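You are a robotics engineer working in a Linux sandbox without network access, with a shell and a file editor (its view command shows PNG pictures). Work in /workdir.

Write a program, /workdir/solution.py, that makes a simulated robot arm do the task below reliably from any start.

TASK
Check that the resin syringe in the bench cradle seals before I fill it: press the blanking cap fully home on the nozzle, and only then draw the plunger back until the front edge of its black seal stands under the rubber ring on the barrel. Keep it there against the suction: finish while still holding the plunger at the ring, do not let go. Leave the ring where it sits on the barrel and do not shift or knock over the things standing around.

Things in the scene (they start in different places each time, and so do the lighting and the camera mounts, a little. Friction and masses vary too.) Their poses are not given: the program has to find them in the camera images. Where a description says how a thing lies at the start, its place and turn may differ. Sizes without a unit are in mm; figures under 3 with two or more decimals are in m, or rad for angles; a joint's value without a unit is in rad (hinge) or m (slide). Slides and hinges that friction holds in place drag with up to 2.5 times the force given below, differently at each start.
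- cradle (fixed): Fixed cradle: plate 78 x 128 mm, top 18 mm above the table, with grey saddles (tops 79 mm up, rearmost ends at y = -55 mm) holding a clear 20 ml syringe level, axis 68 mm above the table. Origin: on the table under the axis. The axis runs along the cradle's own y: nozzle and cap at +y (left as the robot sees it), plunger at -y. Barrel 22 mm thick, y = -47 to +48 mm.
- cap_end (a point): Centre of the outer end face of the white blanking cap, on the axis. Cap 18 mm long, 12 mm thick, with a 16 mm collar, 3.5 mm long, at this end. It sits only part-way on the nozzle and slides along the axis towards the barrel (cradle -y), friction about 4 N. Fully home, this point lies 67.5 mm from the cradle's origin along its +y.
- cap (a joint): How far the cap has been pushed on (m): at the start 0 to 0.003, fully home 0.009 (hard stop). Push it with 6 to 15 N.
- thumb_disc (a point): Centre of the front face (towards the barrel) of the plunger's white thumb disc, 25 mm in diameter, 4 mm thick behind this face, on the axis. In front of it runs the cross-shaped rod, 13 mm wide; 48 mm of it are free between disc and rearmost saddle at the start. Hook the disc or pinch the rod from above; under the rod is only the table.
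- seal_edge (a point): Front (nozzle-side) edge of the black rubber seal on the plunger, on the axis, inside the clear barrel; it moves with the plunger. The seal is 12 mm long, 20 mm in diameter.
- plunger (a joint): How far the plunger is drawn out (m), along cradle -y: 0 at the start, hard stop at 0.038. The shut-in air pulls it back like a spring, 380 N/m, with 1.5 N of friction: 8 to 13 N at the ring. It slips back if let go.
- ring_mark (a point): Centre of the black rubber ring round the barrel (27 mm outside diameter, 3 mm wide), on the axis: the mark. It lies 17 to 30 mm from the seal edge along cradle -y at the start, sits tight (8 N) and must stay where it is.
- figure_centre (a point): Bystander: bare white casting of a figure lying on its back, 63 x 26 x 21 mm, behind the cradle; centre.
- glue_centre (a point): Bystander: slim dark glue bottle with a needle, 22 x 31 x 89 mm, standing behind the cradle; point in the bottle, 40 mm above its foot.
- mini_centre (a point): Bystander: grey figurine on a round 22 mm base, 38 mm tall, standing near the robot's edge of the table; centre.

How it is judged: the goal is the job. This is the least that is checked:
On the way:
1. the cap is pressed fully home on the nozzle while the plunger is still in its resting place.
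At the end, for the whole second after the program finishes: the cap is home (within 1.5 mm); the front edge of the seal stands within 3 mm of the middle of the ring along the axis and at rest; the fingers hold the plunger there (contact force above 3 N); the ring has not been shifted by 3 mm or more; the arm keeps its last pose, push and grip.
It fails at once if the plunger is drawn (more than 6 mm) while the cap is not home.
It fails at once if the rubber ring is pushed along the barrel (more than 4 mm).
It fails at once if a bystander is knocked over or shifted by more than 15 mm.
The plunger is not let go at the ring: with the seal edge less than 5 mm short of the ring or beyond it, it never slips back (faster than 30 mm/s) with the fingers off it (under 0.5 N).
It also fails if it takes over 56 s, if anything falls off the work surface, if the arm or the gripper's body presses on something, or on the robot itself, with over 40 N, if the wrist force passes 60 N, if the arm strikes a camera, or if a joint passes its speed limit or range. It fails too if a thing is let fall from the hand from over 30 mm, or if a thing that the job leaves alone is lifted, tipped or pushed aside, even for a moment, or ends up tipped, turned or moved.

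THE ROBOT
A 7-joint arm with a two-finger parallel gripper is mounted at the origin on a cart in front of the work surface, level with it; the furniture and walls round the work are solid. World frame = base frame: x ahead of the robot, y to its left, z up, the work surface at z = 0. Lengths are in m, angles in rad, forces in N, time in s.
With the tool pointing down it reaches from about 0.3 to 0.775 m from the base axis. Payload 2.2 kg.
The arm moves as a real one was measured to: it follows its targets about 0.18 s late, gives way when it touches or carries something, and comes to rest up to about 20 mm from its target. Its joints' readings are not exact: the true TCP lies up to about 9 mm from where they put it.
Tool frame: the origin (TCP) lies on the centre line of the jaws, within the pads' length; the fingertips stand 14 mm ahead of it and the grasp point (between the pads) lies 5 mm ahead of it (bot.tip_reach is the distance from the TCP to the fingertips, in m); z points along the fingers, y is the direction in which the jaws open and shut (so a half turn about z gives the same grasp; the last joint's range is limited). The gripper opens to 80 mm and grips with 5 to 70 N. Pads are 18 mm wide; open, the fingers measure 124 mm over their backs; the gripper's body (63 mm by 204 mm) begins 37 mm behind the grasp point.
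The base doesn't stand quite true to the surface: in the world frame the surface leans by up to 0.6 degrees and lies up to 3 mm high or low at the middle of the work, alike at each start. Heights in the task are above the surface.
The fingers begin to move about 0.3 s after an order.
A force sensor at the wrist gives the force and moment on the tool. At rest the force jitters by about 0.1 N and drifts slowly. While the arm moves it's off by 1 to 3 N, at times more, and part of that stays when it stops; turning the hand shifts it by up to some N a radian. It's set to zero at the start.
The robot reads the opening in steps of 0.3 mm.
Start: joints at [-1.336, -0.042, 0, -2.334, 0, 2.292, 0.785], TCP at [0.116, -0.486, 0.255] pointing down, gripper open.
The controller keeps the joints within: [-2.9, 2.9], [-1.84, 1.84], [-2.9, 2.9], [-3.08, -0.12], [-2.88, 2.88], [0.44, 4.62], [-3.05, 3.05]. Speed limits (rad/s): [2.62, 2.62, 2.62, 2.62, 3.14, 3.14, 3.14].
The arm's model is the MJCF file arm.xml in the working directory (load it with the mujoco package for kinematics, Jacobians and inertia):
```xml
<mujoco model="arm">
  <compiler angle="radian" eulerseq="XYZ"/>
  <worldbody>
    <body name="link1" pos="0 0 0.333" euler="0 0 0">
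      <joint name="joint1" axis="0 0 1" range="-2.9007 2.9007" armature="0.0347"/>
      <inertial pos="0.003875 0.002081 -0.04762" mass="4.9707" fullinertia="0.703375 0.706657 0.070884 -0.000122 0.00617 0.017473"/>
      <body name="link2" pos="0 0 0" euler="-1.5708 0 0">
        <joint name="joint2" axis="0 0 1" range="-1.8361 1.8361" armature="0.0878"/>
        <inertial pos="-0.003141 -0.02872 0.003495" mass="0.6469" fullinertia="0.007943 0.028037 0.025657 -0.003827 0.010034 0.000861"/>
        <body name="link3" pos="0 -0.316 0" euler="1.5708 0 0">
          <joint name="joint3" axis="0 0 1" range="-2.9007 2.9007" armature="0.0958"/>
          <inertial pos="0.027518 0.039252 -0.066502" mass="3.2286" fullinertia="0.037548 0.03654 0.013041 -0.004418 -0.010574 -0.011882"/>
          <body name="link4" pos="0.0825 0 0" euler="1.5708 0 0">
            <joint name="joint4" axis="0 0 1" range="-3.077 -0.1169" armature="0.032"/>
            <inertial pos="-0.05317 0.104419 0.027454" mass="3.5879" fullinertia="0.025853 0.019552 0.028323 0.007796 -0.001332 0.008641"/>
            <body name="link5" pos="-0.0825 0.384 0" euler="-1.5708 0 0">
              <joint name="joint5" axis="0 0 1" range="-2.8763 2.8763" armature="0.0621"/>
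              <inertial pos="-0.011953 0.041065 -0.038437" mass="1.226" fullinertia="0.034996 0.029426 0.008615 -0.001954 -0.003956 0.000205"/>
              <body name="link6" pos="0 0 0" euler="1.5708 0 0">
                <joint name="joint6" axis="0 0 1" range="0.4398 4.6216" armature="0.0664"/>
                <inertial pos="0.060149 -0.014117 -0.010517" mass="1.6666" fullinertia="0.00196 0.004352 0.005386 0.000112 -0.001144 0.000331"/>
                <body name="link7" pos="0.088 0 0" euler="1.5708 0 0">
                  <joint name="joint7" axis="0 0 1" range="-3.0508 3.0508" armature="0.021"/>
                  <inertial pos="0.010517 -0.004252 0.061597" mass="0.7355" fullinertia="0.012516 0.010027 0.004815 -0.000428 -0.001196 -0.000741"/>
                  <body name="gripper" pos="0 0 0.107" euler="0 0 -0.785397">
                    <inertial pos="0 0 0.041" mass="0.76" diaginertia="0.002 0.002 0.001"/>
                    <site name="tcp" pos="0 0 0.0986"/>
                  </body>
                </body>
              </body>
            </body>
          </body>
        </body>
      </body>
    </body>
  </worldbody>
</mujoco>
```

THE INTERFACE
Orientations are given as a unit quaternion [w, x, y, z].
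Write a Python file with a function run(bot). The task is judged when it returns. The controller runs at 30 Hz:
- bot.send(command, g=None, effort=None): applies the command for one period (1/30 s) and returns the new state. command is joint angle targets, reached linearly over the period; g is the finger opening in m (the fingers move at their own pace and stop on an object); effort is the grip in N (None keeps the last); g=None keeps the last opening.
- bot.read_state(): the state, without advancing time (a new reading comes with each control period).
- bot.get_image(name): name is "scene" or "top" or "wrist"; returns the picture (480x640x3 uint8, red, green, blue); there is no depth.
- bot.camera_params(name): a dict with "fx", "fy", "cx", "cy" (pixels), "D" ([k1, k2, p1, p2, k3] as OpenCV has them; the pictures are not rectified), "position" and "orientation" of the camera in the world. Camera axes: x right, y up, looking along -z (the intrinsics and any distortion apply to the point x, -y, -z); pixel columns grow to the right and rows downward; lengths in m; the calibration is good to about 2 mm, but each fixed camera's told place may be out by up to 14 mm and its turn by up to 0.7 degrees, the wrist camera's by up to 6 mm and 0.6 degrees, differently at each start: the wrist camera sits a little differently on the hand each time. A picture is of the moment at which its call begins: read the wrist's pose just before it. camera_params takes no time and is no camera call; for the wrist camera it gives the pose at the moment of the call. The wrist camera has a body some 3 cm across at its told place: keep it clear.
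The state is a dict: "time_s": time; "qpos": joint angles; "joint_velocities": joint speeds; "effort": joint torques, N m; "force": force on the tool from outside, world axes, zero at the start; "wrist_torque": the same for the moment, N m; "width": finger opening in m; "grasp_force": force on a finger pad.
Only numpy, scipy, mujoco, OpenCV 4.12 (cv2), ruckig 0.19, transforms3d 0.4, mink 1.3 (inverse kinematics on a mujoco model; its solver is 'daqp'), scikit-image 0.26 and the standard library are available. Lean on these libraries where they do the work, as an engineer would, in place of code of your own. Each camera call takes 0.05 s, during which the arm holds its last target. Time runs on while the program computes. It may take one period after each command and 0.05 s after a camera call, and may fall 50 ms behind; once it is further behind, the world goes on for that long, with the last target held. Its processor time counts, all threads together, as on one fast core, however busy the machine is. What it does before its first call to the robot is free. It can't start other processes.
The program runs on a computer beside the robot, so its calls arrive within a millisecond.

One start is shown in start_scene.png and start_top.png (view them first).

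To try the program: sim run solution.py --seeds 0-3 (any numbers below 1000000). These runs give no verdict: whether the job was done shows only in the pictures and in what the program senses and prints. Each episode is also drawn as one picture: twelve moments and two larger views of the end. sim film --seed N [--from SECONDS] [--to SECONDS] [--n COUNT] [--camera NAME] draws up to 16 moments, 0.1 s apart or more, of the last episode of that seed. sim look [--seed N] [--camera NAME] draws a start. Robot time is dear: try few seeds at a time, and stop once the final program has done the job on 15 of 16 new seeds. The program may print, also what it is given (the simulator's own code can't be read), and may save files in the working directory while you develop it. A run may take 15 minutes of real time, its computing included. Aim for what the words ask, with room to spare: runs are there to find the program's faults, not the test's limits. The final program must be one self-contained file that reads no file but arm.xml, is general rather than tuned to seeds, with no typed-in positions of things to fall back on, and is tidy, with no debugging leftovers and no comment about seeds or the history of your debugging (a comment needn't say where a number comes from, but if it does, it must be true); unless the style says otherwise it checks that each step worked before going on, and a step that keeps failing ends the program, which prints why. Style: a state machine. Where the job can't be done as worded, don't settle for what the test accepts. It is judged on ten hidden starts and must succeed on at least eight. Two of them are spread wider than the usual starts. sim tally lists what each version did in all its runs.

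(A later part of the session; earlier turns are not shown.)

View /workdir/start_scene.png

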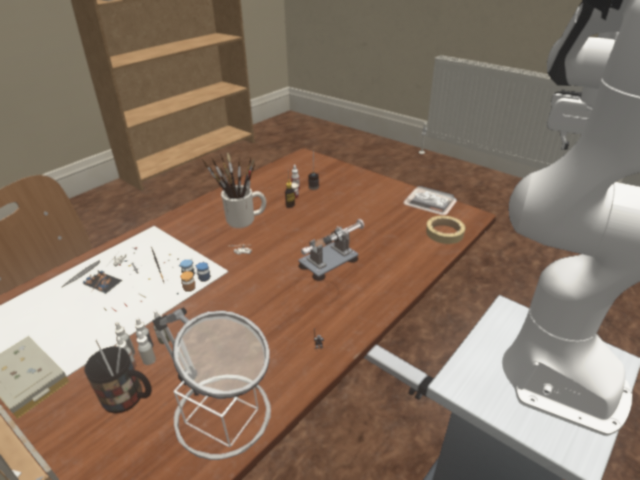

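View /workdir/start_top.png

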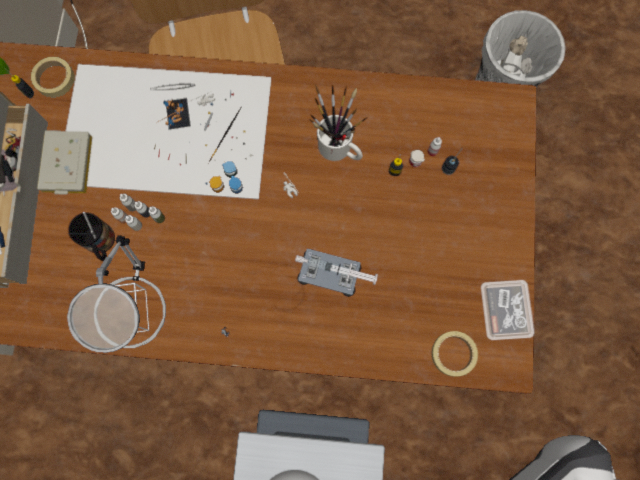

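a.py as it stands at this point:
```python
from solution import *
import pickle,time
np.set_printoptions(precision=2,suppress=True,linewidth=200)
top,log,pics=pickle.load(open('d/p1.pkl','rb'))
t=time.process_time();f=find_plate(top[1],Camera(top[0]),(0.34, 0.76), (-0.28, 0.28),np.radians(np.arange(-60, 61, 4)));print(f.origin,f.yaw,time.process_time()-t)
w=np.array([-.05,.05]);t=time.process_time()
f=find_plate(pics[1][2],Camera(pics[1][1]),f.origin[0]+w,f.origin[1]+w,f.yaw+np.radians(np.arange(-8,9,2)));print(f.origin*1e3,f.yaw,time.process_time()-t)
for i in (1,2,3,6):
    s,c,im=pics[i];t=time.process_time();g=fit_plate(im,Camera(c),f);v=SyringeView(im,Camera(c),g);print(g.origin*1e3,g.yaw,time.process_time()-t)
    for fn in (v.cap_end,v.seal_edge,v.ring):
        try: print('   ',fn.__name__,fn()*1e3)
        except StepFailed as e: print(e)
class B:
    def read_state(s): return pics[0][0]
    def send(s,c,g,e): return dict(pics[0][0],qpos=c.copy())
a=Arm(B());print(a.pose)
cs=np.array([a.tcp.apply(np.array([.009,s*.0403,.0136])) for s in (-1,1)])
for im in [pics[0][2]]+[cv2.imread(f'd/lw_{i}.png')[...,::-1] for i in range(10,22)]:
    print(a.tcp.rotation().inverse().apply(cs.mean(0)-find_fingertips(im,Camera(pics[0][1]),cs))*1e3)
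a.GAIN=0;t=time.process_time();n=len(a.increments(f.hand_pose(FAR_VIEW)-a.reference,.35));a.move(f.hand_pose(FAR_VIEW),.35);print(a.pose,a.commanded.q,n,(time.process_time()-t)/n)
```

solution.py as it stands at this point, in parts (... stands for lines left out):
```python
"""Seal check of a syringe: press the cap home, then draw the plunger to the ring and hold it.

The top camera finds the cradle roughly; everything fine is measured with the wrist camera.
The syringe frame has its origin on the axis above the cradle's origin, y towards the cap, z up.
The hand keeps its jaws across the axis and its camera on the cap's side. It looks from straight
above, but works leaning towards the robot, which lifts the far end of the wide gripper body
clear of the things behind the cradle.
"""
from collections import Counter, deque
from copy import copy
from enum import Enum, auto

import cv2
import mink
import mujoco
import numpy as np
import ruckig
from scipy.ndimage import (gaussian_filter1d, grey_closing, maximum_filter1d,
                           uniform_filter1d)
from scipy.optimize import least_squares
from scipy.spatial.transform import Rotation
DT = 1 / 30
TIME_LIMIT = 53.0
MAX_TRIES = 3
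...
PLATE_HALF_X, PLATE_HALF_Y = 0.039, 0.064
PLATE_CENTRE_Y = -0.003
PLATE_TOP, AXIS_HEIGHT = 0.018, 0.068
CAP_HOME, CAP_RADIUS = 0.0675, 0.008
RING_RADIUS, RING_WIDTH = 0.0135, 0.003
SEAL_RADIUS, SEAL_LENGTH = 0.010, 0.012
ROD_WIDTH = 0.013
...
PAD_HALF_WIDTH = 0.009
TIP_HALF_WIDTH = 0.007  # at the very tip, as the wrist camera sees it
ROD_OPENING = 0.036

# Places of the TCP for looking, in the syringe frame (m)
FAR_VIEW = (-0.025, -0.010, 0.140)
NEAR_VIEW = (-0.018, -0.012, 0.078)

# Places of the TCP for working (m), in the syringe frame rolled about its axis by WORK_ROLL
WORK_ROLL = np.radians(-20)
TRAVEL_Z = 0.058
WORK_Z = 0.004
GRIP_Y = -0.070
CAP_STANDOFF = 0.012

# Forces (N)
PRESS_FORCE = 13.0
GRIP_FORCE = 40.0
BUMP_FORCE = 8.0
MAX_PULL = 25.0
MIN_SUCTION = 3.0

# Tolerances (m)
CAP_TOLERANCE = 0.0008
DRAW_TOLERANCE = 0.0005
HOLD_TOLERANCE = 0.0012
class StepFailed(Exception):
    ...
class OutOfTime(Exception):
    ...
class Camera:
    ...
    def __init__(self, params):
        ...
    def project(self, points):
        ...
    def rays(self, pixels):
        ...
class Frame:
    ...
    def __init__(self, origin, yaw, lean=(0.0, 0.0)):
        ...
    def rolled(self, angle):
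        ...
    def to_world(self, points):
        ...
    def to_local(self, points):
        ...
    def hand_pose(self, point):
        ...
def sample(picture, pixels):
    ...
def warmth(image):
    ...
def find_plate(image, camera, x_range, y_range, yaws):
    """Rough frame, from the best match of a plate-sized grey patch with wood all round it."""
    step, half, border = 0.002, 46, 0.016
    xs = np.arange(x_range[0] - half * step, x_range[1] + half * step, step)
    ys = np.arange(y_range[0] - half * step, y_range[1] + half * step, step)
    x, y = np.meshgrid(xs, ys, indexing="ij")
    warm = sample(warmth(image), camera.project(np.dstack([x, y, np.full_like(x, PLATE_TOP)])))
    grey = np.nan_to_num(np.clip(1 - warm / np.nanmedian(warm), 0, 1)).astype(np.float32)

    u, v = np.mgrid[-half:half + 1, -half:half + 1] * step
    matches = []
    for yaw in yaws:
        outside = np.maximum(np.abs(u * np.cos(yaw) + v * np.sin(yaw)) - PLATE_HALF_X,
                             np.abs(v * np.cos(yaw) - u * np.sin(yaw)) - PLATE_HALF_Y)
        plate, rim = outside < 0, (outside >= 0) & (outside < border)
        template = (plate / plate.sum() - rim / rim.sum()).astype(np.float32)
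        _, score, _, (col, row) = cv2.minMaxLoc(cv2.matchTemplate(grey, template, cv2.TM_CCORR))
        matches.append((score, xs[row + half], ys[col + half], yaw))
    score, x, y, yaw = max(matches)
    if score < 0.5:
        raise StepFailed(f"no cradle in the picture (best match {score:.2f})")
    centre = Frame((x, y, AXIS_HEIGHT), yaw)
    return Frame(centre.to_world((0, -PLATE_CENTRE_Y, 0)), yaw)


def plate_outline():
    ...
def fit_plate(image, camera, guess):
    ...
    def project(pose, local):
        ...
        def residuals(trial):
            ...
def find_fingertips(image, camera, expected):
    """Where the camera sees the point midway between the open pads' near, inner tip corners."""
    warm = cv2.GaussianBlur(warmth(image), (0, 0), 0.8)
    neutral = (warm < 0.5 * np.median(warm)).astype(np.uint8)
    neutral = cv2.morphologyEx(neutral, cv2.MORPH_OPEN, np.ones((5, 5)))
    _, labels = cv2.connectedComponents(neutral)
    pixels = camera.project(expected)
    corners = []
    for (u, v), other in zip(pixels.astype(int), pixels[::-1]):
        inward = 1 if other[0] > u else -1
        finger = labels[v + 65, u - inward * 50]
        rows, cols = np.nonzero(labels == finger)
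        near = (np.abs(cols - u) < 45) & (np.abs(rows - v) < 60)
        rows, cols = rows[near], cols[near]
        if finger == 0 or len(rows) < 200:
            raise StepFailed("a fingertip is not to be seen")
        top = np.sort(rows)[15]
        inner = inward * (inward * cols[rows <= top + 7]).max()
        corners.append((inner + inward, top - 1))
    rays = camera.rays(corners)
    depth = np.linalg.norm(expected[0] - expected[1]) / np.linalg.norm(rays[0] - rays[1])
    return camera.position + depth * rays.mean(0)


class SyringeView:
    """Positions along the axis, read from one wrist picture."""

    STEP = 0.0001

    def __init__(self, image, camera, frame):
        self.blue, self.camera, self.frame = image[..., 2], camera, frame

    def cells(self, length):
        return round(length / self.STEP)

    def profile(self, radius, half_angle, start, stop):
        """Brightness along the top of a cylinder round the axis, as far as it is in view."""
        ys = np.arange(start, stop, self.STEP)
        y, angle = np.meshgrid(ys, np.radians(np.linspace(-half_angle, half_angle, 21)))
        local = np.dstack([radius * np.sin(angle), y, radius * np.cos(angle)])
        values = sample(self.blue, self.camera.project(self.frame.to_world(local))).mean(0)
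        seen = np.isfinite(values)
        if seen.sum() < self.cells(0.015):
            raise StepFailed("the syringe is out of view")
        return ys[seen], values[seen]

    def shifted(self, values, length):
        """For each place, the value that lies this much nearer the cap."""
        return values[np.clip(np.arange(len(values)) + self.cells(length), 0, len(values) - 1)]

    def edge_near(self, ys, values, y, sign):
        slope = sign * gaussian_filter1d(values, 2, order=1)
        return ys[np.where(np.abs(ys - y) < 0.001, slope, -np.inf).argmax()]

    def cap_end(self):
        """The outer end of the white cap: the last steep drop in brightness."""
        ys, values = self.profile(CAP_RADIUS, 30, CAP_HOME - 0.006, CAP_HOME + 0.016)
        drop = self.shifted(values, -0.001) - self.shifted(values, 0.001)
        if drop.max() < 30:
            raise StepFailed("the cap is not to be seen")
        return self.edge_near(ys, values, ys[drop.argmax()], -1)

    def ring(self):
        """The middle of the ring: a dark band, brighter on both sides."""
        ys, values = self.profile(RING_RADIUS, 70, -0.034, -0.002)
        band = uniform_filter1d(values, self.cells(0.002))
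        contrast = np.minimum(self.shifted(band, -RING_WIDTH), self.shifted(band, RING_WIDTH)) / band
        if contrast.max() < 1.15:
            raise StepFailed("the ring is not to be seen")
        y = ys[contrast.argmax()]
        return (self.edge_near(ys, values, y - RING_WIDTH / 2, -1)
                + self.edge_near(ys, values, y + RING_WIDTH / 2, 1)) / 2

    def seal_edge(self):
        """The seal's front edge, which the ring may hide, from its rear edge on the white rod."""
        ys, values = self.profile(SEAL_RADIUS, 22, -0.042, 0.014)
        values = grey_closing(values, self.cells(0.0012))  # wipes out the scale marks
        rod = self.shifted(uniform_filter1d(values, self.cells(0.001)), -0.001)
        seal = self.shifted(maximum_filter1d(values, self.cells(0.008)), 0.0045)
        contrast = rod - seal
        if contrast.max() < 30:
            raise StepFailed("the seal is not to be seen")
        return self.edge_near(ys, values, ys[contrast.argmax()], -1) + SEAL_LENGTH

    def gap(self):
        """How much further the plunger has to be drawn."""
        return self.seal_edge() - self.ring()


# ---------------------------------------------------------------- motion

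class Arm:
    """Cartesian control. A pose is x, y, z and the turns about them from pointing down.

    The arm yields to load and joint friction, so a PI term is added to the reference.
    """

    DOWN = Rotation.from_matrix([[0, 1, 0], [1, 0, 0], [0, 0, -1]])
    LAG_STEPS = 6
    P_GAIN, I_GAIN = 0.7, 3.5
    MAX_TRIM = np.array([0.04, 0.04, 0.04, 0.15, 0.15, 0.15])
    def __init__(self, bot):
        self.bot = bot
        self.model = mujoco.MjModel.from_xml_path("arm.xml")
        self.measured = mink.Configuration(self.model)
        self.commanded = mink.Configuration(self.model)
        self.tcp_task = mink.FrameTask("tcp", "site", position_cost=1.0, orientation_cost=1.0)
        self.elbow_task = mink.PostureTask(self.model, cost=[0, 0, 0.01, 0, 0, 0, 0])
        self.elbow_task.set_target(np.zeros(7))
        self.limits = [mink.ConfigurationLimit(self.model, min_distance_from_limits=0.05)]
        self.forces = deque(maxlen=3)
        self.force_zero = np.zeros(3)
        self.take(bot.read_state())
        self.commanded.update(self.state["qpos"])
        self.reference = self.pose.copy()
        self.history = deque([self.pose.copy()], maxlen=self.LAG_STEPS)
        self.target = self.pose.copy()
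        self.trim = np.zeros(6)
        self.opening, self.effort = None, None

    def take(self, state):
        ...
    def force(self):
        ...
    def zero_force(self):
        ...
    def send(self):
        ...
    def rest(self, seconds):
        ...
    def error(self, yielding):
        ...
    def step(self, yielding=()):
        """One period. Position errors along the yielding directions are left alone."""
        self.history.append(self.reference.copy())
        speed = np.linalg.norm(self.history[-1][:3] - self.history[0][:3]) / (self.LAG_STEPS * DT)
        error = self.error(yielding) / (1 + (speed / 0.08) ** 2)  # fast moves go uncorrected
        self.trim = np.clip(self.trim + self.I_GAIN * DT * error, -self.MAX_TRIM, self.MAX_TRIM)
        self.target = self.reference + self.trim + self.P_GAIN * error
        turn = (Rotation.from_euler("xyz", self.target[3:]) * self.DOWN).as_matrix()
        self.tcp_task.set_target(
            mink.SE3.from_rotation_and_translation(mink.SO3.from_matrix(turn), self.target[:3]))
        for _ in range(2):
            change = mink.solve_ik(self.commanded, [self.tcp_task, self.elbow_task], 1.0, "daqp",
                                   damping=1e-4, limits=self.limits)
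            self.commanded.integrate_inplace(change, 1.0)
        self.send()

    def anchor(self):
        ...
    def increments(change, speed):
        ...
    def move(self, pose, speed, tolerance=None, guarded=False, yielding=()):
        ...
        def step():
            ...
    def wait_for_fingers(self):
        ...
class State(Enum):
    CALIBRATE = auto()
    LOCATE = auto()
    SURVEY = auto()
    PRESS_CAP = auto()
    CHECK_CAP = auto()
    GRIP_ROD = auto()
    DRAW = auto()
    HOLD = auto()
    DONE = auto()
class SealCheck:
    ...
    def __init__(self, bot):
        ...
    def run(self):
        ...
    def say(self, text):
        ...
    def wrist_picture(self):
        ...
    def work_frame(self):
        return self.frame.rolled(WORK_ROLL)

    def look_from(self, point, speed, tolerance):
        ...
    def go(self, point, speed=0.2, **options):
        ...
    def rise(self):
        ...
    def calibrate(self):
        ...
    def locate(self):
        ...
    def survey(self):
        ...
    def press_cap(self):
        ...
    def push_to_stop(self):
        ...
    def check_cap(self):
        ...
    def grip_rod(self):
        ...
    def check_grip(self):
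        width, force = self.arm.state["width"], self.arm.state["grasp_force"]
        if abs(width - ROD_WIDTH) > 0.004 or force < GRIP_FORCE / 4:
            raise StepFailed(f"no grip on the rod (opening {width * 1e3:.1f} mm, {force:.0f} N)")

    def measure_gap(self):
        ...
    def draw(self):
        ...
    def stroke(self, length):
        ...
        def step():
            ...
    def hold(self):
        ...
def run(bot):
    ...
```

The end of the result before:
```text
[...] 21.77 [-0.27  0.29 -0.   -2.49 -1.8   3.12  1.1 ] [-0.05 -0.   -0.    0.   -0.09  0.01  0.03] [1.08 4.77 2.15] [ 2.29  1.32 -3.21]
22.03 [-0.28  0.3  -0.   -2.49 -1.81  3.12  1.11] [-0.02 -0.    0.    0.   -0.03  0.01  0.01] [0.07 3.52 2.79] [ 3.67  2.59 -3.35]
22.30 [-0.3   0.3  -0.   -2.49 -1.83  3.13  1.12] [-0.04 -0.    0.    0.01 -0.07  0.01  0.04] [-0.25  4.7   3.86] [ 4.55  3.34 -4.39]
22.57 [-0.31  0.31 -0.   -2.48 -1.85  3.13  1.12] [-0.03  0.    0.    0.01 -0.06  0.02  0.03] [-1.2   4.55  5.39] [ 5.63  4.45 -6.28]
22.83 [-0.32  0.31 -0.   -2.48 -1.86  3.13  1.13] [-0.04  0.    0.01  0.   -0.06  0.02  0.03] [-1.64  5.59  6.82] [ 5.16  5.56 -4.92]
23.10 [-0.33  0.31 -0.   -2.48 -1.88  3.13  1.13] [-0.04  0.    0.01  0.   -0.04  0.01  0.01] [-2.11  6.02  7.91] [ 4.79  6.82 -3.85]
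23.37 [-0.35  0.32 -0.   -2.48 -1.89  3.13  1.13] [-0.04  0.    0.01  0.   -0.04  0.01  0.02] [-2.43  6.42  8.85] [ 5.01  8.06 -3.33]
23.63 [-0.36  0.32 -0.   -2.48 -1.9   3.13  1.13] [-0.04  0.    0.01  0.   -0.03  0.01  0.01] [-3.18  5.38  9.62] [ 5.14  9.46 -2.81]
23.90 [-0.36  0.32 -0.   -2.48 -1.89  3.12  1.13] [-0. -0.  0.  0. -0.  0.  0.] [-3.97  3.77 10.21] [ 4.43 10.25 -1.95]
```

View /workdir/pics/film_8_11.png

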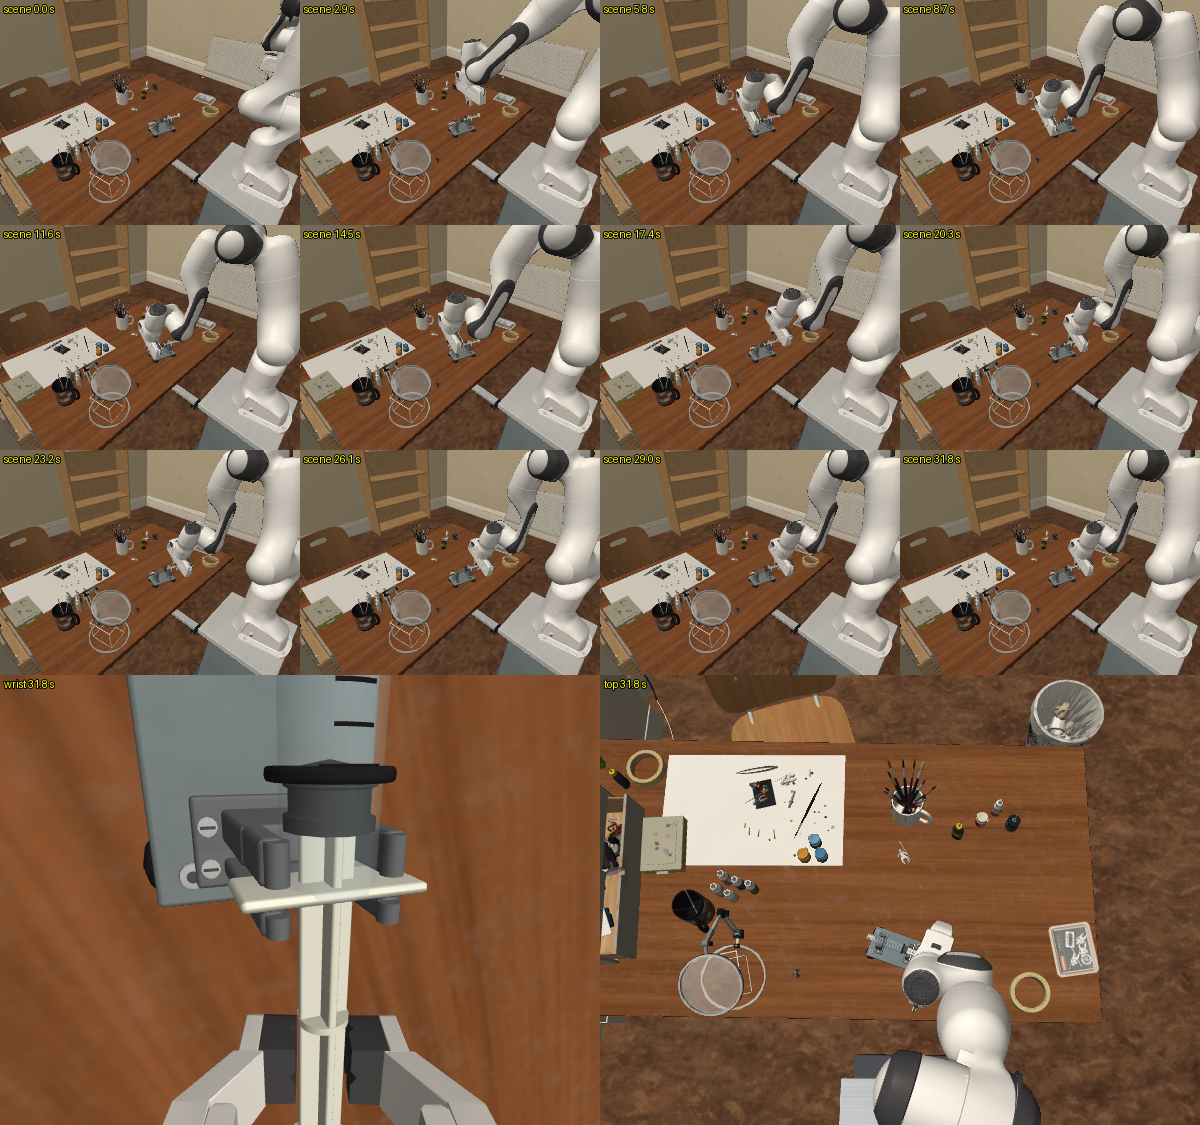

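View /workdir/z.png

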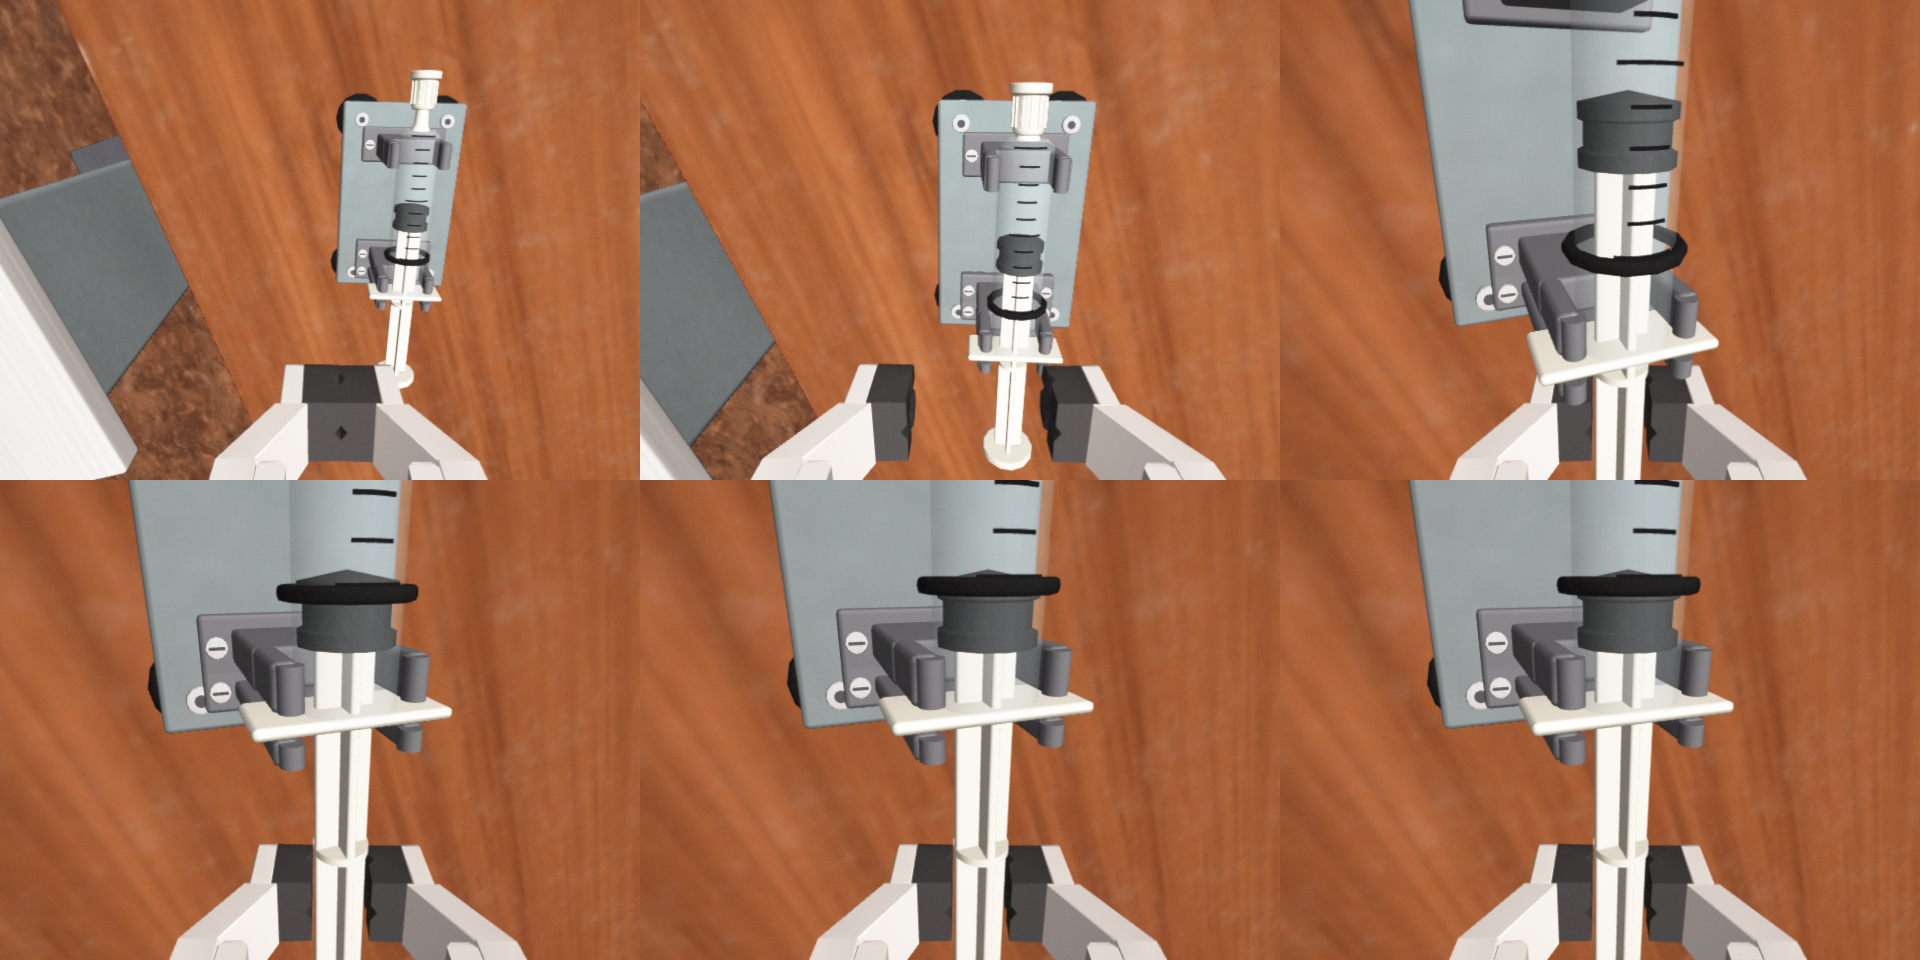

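```bash
cd /workdir; python - <<'E'
s=open('solution.py').read()
def r(a,b,n=1):
    global s
    assert s.count(a)==n,a
    s=s.replace(a,b)
r("""above, but works leaning towards the robot, which lifts the far end of the wide gripper body
clear of the things behind the cradle.
""","""above. At a far cradle it works leaning towards the robot, which lifts the far end of the wide
gripper body clear of the tall things at the back of the bench.
""")
r("""rolled about its axis by WORK_ROLL
WORK_ROLL = np.radians(-20)
""","""rolled about its axis with the hand
""")
r("""CAP_STANDOFF = 0.012
""","""CAP_STANDOFF = 0.012

# The hand's roll grows with the cradle's distance (m). Near the robot it would bring the wrist
# into its singularity.
ROLL_DISTANCES, ROLL_ANGLES = (0.58, 0.66), np.radians((0, -20))
""")
r("self.frame.rolled(WORK_ROLL)","self.frame.rolled(np.interp(self.frame.origin[0], ROLL_DISTANCES, ROLL_ANGLES))")
r("""        self.limits = [mink.ConfigurationLimit(self.model, min_distance_from_limits=0.05)]
""","""        speeds = {f"joint{i}": self.MAX_JOINT_SPEED for i in range(1, 8)}
        self.limits = [mink.ConfigurationLimit(self.model, min_distance_from_limits=0.05),
                       mink.VelocityLimit(self.model, speeds)]
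""")
r("    LAG_STEPS = 6\n","    LAG_STEPS = 6\n    MAX_JOINT_SPEED = 1.8\n")
r("""[self.tcp_task, self.elbow_task], 1.0, "daqp",""","""[self.tcp_task, self.elbow_task], DT / 2, "daqp",""")
r("integrate_inplace(change, 1.0)","integrate_inplace(change, DT / 2)")
r("if abs(width - ROD_WIDTH) > 0.004 or force","if not 0.75 < width / ROD_WIDTH < 1.5 or force")
open('solution.py','w').write(s)
E
cat > a.py <<'E'
from solution import *
import pickle,itertools
np.set_printoptions(precision=2,suppress=True,linewidth=200)
for n in ('6837f7','2b69b9'): print(pickle.load(open(f'd/e_{n}.pkl','rb'))[0][-1][1]['width'])
top,log,pics=pickle.load(open('d/p1.pkl','rb'))
class B:
    def __init__(s): s.q=[]
    def read_state(s): return pics[0][0]
    def send(s,c,g,e): s.q.append(c.copy()); return dict(pics[0][0],qpos=c.copy())
Arm.P_GAIN=Arm.I_GAIN=0
for x in (.40,.45,.52,.6,.63,.66,.72):
  Q=[];V=[];E=[]
  for y,yaw in itertools.product((-.13,.15),(-.5,.5)):
    b=B();j=SealCheck(b);j.frame=Frame((x,y,.068),yaw);a=j.arm;e=0
    for f,p,v in ((j.frame,FAR_VIEW,.35),(j.work_frame,(0,.097,TRAVEL_Z),.2),(j.work_frame,(0,.097,WORK_Z),.04),(j.work_frame,(0,.097,TRAVEL_Z),.2),(j.frame,NEAR_VIEW,.2),(j.work_frame,(0,-.07,TRAVEL_Z),.2),(j.work_frame,(0,-.07,WORK_Z),.04),(j.work_frame,(0,-.12,WORK_Z),.04)):
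        a.move(f.hand_pose(p),v);e=max(e,np.abs(a.pose-a.reference).max())
    q=np.array(b.q);Q.append(q);V.append(np.abs(np.diff(q,axis=0)).max(0)*30);E.append(e)
  Q=np.vstack(Q);print(x,'min',Q.min(0),'max',Q.max(0),'v',np.max(V,0),np.array(E)*1e3)
E
python a.py
```

```text
0.014688
0.014688
0.4 min [-1.34 -0.7  -0.03 -3.   -0.01  2.29 -1.76] max [ 0.59  0.38  0.04 -2.34  0.04  2.96  0.79] v [1.28 0.92 0.4  0.78 0.12 0.54 1.2 ] [0. 0. 0. 0.]
0.45 min [-1.34 -0.59 -0.03 -2.93 -0.01  2.29 -1.72] max [ 0.53  0.47  0.03 -2.18  0.02  2.9   0.79] v [1.21 0.85 0.34 0.74 0.07 0.51 1.16] [0. 0. 0. 0.]
0.52 min [-1.34 -0.47 -0.03 -2.83 -0.01  2.29 -1.67] max [ 0.46  0.61  0.02 -1.92  0.01  2.8   0.79] v [1.16 0.79 0.64 0.69 0.04 0.47 1.15] [0. 0. 0. 0.]
0.6 min [-1.34 -0.37 -0.02 -2.74 -0.14  2.29 -1.72] max [ 0.4   0.77  0.06 -1.63  0.13  2.78  0.79] v [1.13 0.76 0.73 0.87 0.25 0.65 1.15] [0. 0. 0. 0.]
0.63 min [-1.34 -0.34 -0.02 -2.71 -0.44  2.26 -1.85] max [ 0.39  0.83  0.06 -1.56  0.41  2.88  0.79] v [1.13 0.78 0.71 0.95 0.8  0.95 1.16] [0. 0. 0. 0.]
0.66 min [-1.34 -0.32 -0.05 -2.68 -0.82  2.21 -2.05] max [ 0.39  0.89  0.06 -1.47  0.78  3.02  0.79] v [1.13 0.81 0.63 1.03 1.32 1.36 1.17] [0. 0. 0. 0.]
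0.72 min [-1.34 -0.27 -0.06 -2.63 -0.62  2.1  -1.89] max [ 0.36  1.09  0.06 -1.09  0.59  2.9   0.79] v [1.14 0.89 0.65 1.25 1.09 1.37 1.2 ] [0. 0. 0. 0.]
```

```bash
cd /workdir; sim run solution.py --seeds 100-103; cat > m.py <<'E'
import cv2,glob,sys,os,numpy as np
o=[]
for s in sys.argv[1:]:
    f=max(glob.glob(f'pics/film_*_{s}.png'),key=os.path.getmtime);im=cv2.imread(f)
    o.append(np.hstack([cv2.resize(im[:225,:300],(600,450)),cv2.resize(im[450:675,900:],(600,450)),im[675:]]))
cv2.imwrite('z.png',cv2.resize(np.vstack(o),None,fx=.8,fy=.8,interpolation=cv2.INTER_AREA))
E
python m.py 100 101 102 103
```

View /workdir/z.png

```text
seed 100: ran (30.07 s, 0.08 s of it while the program computed)
  peaks (forces smoothed over 0.04 s; joint_speed as a share of its limit): {'wrist_N': 12.85, 'joint_speed': 0.42}
  printed:
    [ 0.1 s] wrist camera corrected by [4.5 0.6 0.3] mm
    [ 3.2 s] cradle at [ 0.701 -0.002] m, turned -20.3 deg; cap 6.5 mm from home
    [11.8 s] cap stopped under 12.1 N
    [15.4 s] cap -0.1 mm from home
    [21.2 s] seal edge 25.0 mm from the ring, pull 0.6 N
    [25.5 s] seal edge 1.9 mm from the ring, pull 10.1 N
    [26.6 s] seal edge 0.2 mm from the ring, pull 10.7 N
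    [28.7 s] holding the seal edge 0.2 mm from the ring against 10.7 N: the syringe seals
seed 101: ran (30.51 s, 0.06 s of it while the program computed)
  peaks (forces smoothed over 0.04 s; joint_speed as a share of its limit): {'wrist_N': 13.03, 'joint_speed': 0.34}
  printed:
    [ 0.1 s] wrist camera corrected by [ 3.5 -0.4  0.7] mm
    [ 3.5 s] cradle at [ 0.565 -0.114] m, turned 2.4 deg; cap 8.8 mm from home
    [11.3 s] cap stopped under 12.0 N
    [15.1 s] cap 0.2 mm from home
    [21.1 s] seal edge 28.5 mm from the ring, pull -0.4 N
    [25.5 s] seal edge 2.9 mm from the ring, pull 11.5 N
    [27.1 s] seal edge 0.3 mm from the ring, pull 12.4 N
    [29.2 s] holding the seal edge 0.3 mm from the ring against 12.4 N: the syringe seals
seed 102: ran (29.55 s, 0.07 s of it while the program computed)
  peaks (forces smoothed over 0.04 s; joint_speed as a share of its limit): {'wrist_N': 12.5, 'joint_speed': 0.38}
  printed:
    [ 0.1 s] wrist camera corrected by [-1.3  1.  -6.5] mm
    [ 3.4 s] cradle at [0.57  0.042] m, turned -9.6 deg; cap 6.7 mm from home
    [12.8 s] cap stopped under 12.1 N
    [16.5 s] cap 0.0 mm from home
    [20.7 s] seal edge 23.0 mm from the ring, pull 0.8 N
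    [24.8 s] seal edge 2.4 mm from the ring, pull 9.2 N
    [26.1 s] seal edge 0.2 mm from the ring, pull 10.1 N
    [28.2 s] holding the seal edge 0.2 mm from the ring against 10.0 N: the syringe seals
seed 103: ran (29.2 s, 0.15 s of it while the program computed)
  peaks (forces smoothed over 0.04 s; joint_speed as a share of its limit): {'wrist_N': 13.22, 'joint_speed': 0.32}
  printed:
    [ 0.1 s] wrist camera corrected by [ 3.4 -2.6 -1.3] mm
    [ 3.7 s] cradle at [ 0.457 -0.046] m, turned 12.6 deg; cap 6.5 mm from home
    [12.0 s] cap stopped under 12.6 N
    [15.6 s] cap 0.1 mm from home
    [21.5 s] seal edge 18.0 mm from the ring, pull -1.0 N
    [24.9 s] seal edge 2.4 mm from the ring, pull 7.8 N
    [25.8 s] seal edge 0.4 mm from the ring, pull 8.4 N
    [27.9 s] holding the seal edge 0.4 mm from the ring against 8.4 N: the syringe seals
seed 100 drawn, picture: /workdir/pics/film_12_100.png
seed 101 drawn, picture: /workdir/pics/film_12_101.png
seed 102 drawn, picture: /workdir/pics/film_12_102.png
seed 103 drawn, picture: /workdir/pics/film_12_103.png
4 run
```

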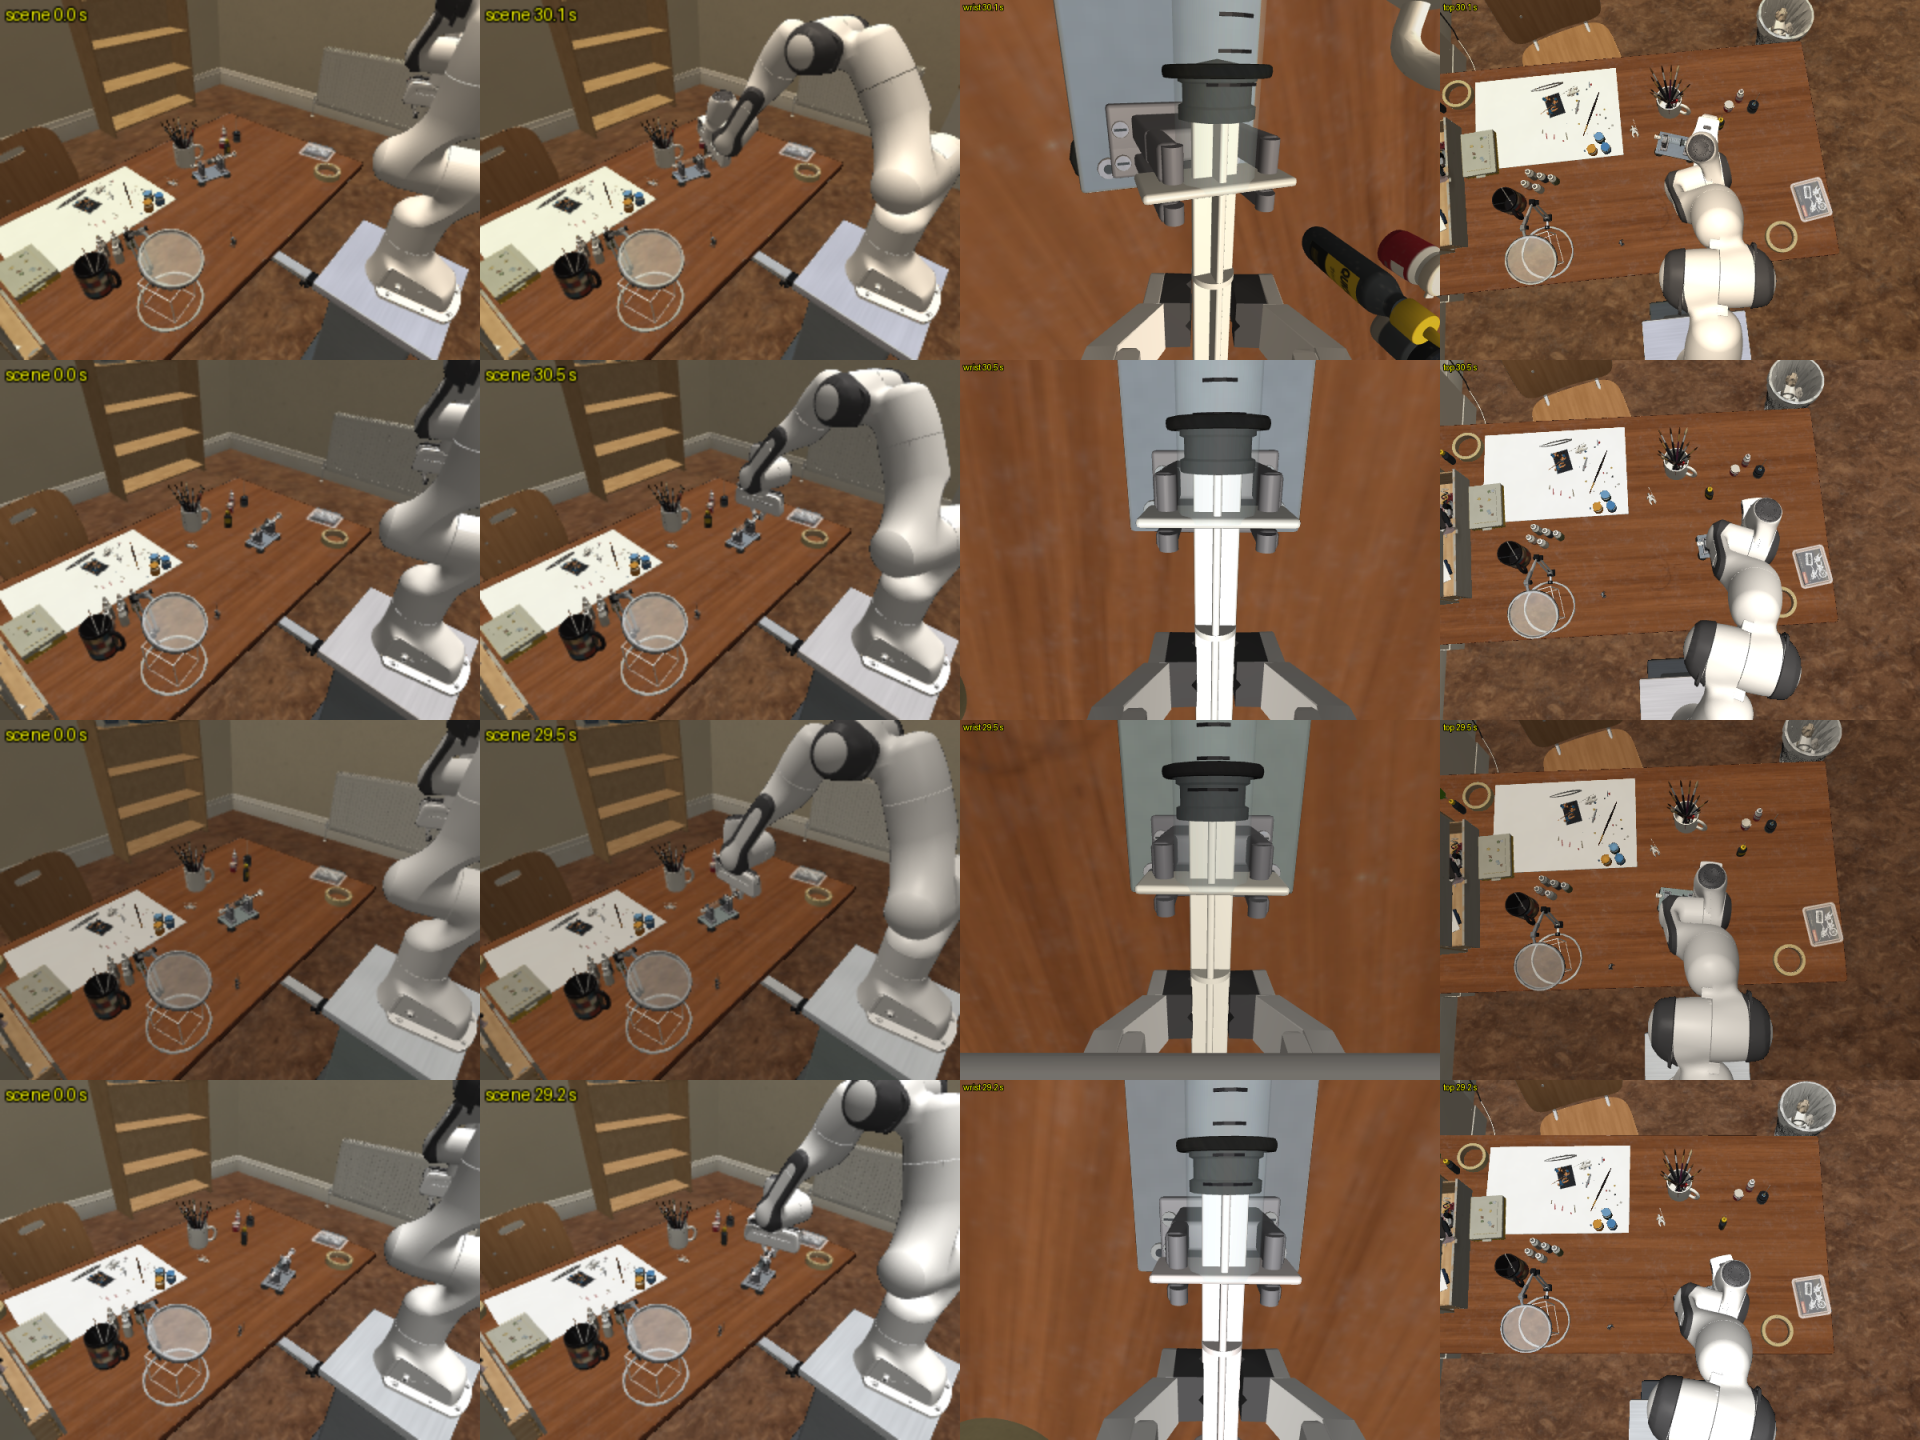

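```bash
cd /workdir; for s in $(seq 200 239); do for c in wrist top; do f=$(sim look --seed $s --camera $c | awk '{print $2}'); mv $f d/L${c}_$s.png; done; done; cat > a.py <<'E'
import pickle
src=open('solution.py').read().replace("    if score < 0.5:","    print('%.2f'%score,end=' ')\n    if score < 0.5:")
exec(src)
np.set_printoptions(precision=2,suppress=True,linewidth=200)
top,log,pics=pickle.load(open('d/p1.pkl','rb'))
class B:
    def read_state(s): return pics[0][0]
a=Arm(B())
cs=np.array([a.tcp.apply(np.array([.007,s*.0403,.0136])) for s in (-1,1)])
for i in range(200,240):
  try:
    f=find_plate(cv2.imread(f'd/Ltop_{i}.png')[...,::-1],Camera(top[0]),(0.34, 0.76), (-0.28, 0.28),np.radians(np.arange(-60, 61, 4)))
    print(i,f.origin[:2],round(np.degrees(f.yaw)),a.tcp.rotation().inverse().apply(cs.mean(0)-find_fingertips(cv2.imread(f'd/Lwrist_{i}.png')[...,::-1],Camera(pics[0][1]),cs))*1e3)
  except StepFailed as e: print(i,e)
E
python a.py
```

```text
0.84 200 [0.46 0.14] -16 [-0.33  1.5  -3.27]
0.87 201 [ 0.44 -0.04] 8 [ 1.81  1.21 -3.35]
0.83 202 [0.54 0.08] 8 [ 5.69  2.71 -3.27]
0.84 203 [0.47 0.06] -8 [ 2.73 -0.89 -6.38]
0.85 204 [0.53 0.11] -12 [ 1.81  1.48 -3.35]
0.83 205 [ 0.53 -0.03] -16 [-3.91  3.08  0.48]
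0.82 206 [ 0.56 -0.02] 0 [-1.67  0.43 -2.94]
0.83 207 [0.48 0.01] -4 [-3.93  3.46 -1.39]
0.85 208 [0.68 0.07] 0 [-1.18 -2.66  2.11]
0.83 209 [ 0.46 -0.04] -24 [1.28 1.21 1.49]
0.85 210 [0.46 0.14] 8 [ 5.17 -3.45 -1.44]
0.86 211 [0.43 0.01] 8 [-1.35  0.76 -1.28]
0.81 212 [ 0.49 -0.03] 8 [6.42 3.17 0.58]
0.82 213 [ 0.62 -0.04] -8 [ 2.62 -0.86  0.06]
0.80 214 [0.53 0.06] 16 [-1.44 -1.17 -2.09]
0.85 215 [ 0.46 -0.01] 12 [-0.46 -0.15 -3.33]
0.85 216 [ 0.51 -0.04] 0 [-1.91 -3.12 -5.05]
0.85 217 [0.48 0.07] 4 [ 2.38 -2.24 -2.78]
0.86 218 [ 0.64 -0.04] 4 [ 0.68 -2.79 -3.35]
0.79 219 [0.47 0.08] 20 [-0.11 -1.17  1.01]
0.80 220 [0.48 0.01] 20 [-0.03  4.12 -2.77]
0.84 221 [ 0.58 -0.03] 8 [-2.15  1.05 -0.79]
0.81 222 [0.49 0.11] 16 [ 3.99 -3.34  1.65]
0.86 223 [ 0.43 -0.06] -12 [ 4.74 -1.09 -4.01]
0.82 224 [0.57 0.  ] -20 [ 5.12 -3.79 -2.26]
0.83 225 [ 0.62 -0.06] -12 [ 3.46 -3.77  1.09]
0.83 226 [ 0.61 -0.03] 12 [ 4.23  0.19 -3.76]
0.79 227 [0.45 0.06] -4 [ 2.71 -2.19 -1.87]
0.84 228 [0.46 0.02] -16 [-3.13  3.23  1.83]
0.81 229 [ 0.53 -0.04] -8 [ 4.98 -4.06 -2.3 ]
0.84 230 [0.43 0.01] 20 [4.75 2.79 1.93]
0.82 231 [ 0.53 -0.02] -4 [-1.34  0.76  2.78]
0.85 232 [0.5 0. ] -16 [ 0.96 -4.15  0.61]
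0.82 233 [ 0.48 -0.08] -8 [ 3.47  0.85 -5.27]
0.85 234 [ 0.51 -0.02] -8 [-1.19 -2.59 -7.72]
0.84 235 [ 0.43 -0.12] -20 [ 1.34  4.26 -0.36]
0.84 236 [0.54 0.  ] 12 [ 3.8  -3.29  2.33]
0.84 237 [0.44 0.05] 12 [ 3.3  -0.44  0.67]
0.84 238 [0.53 0.12] 4 [ 1.95 -1.58 -6.22]
0.85 239 [0.4 0. ] -8 [4.4  0.54 2.17]
```

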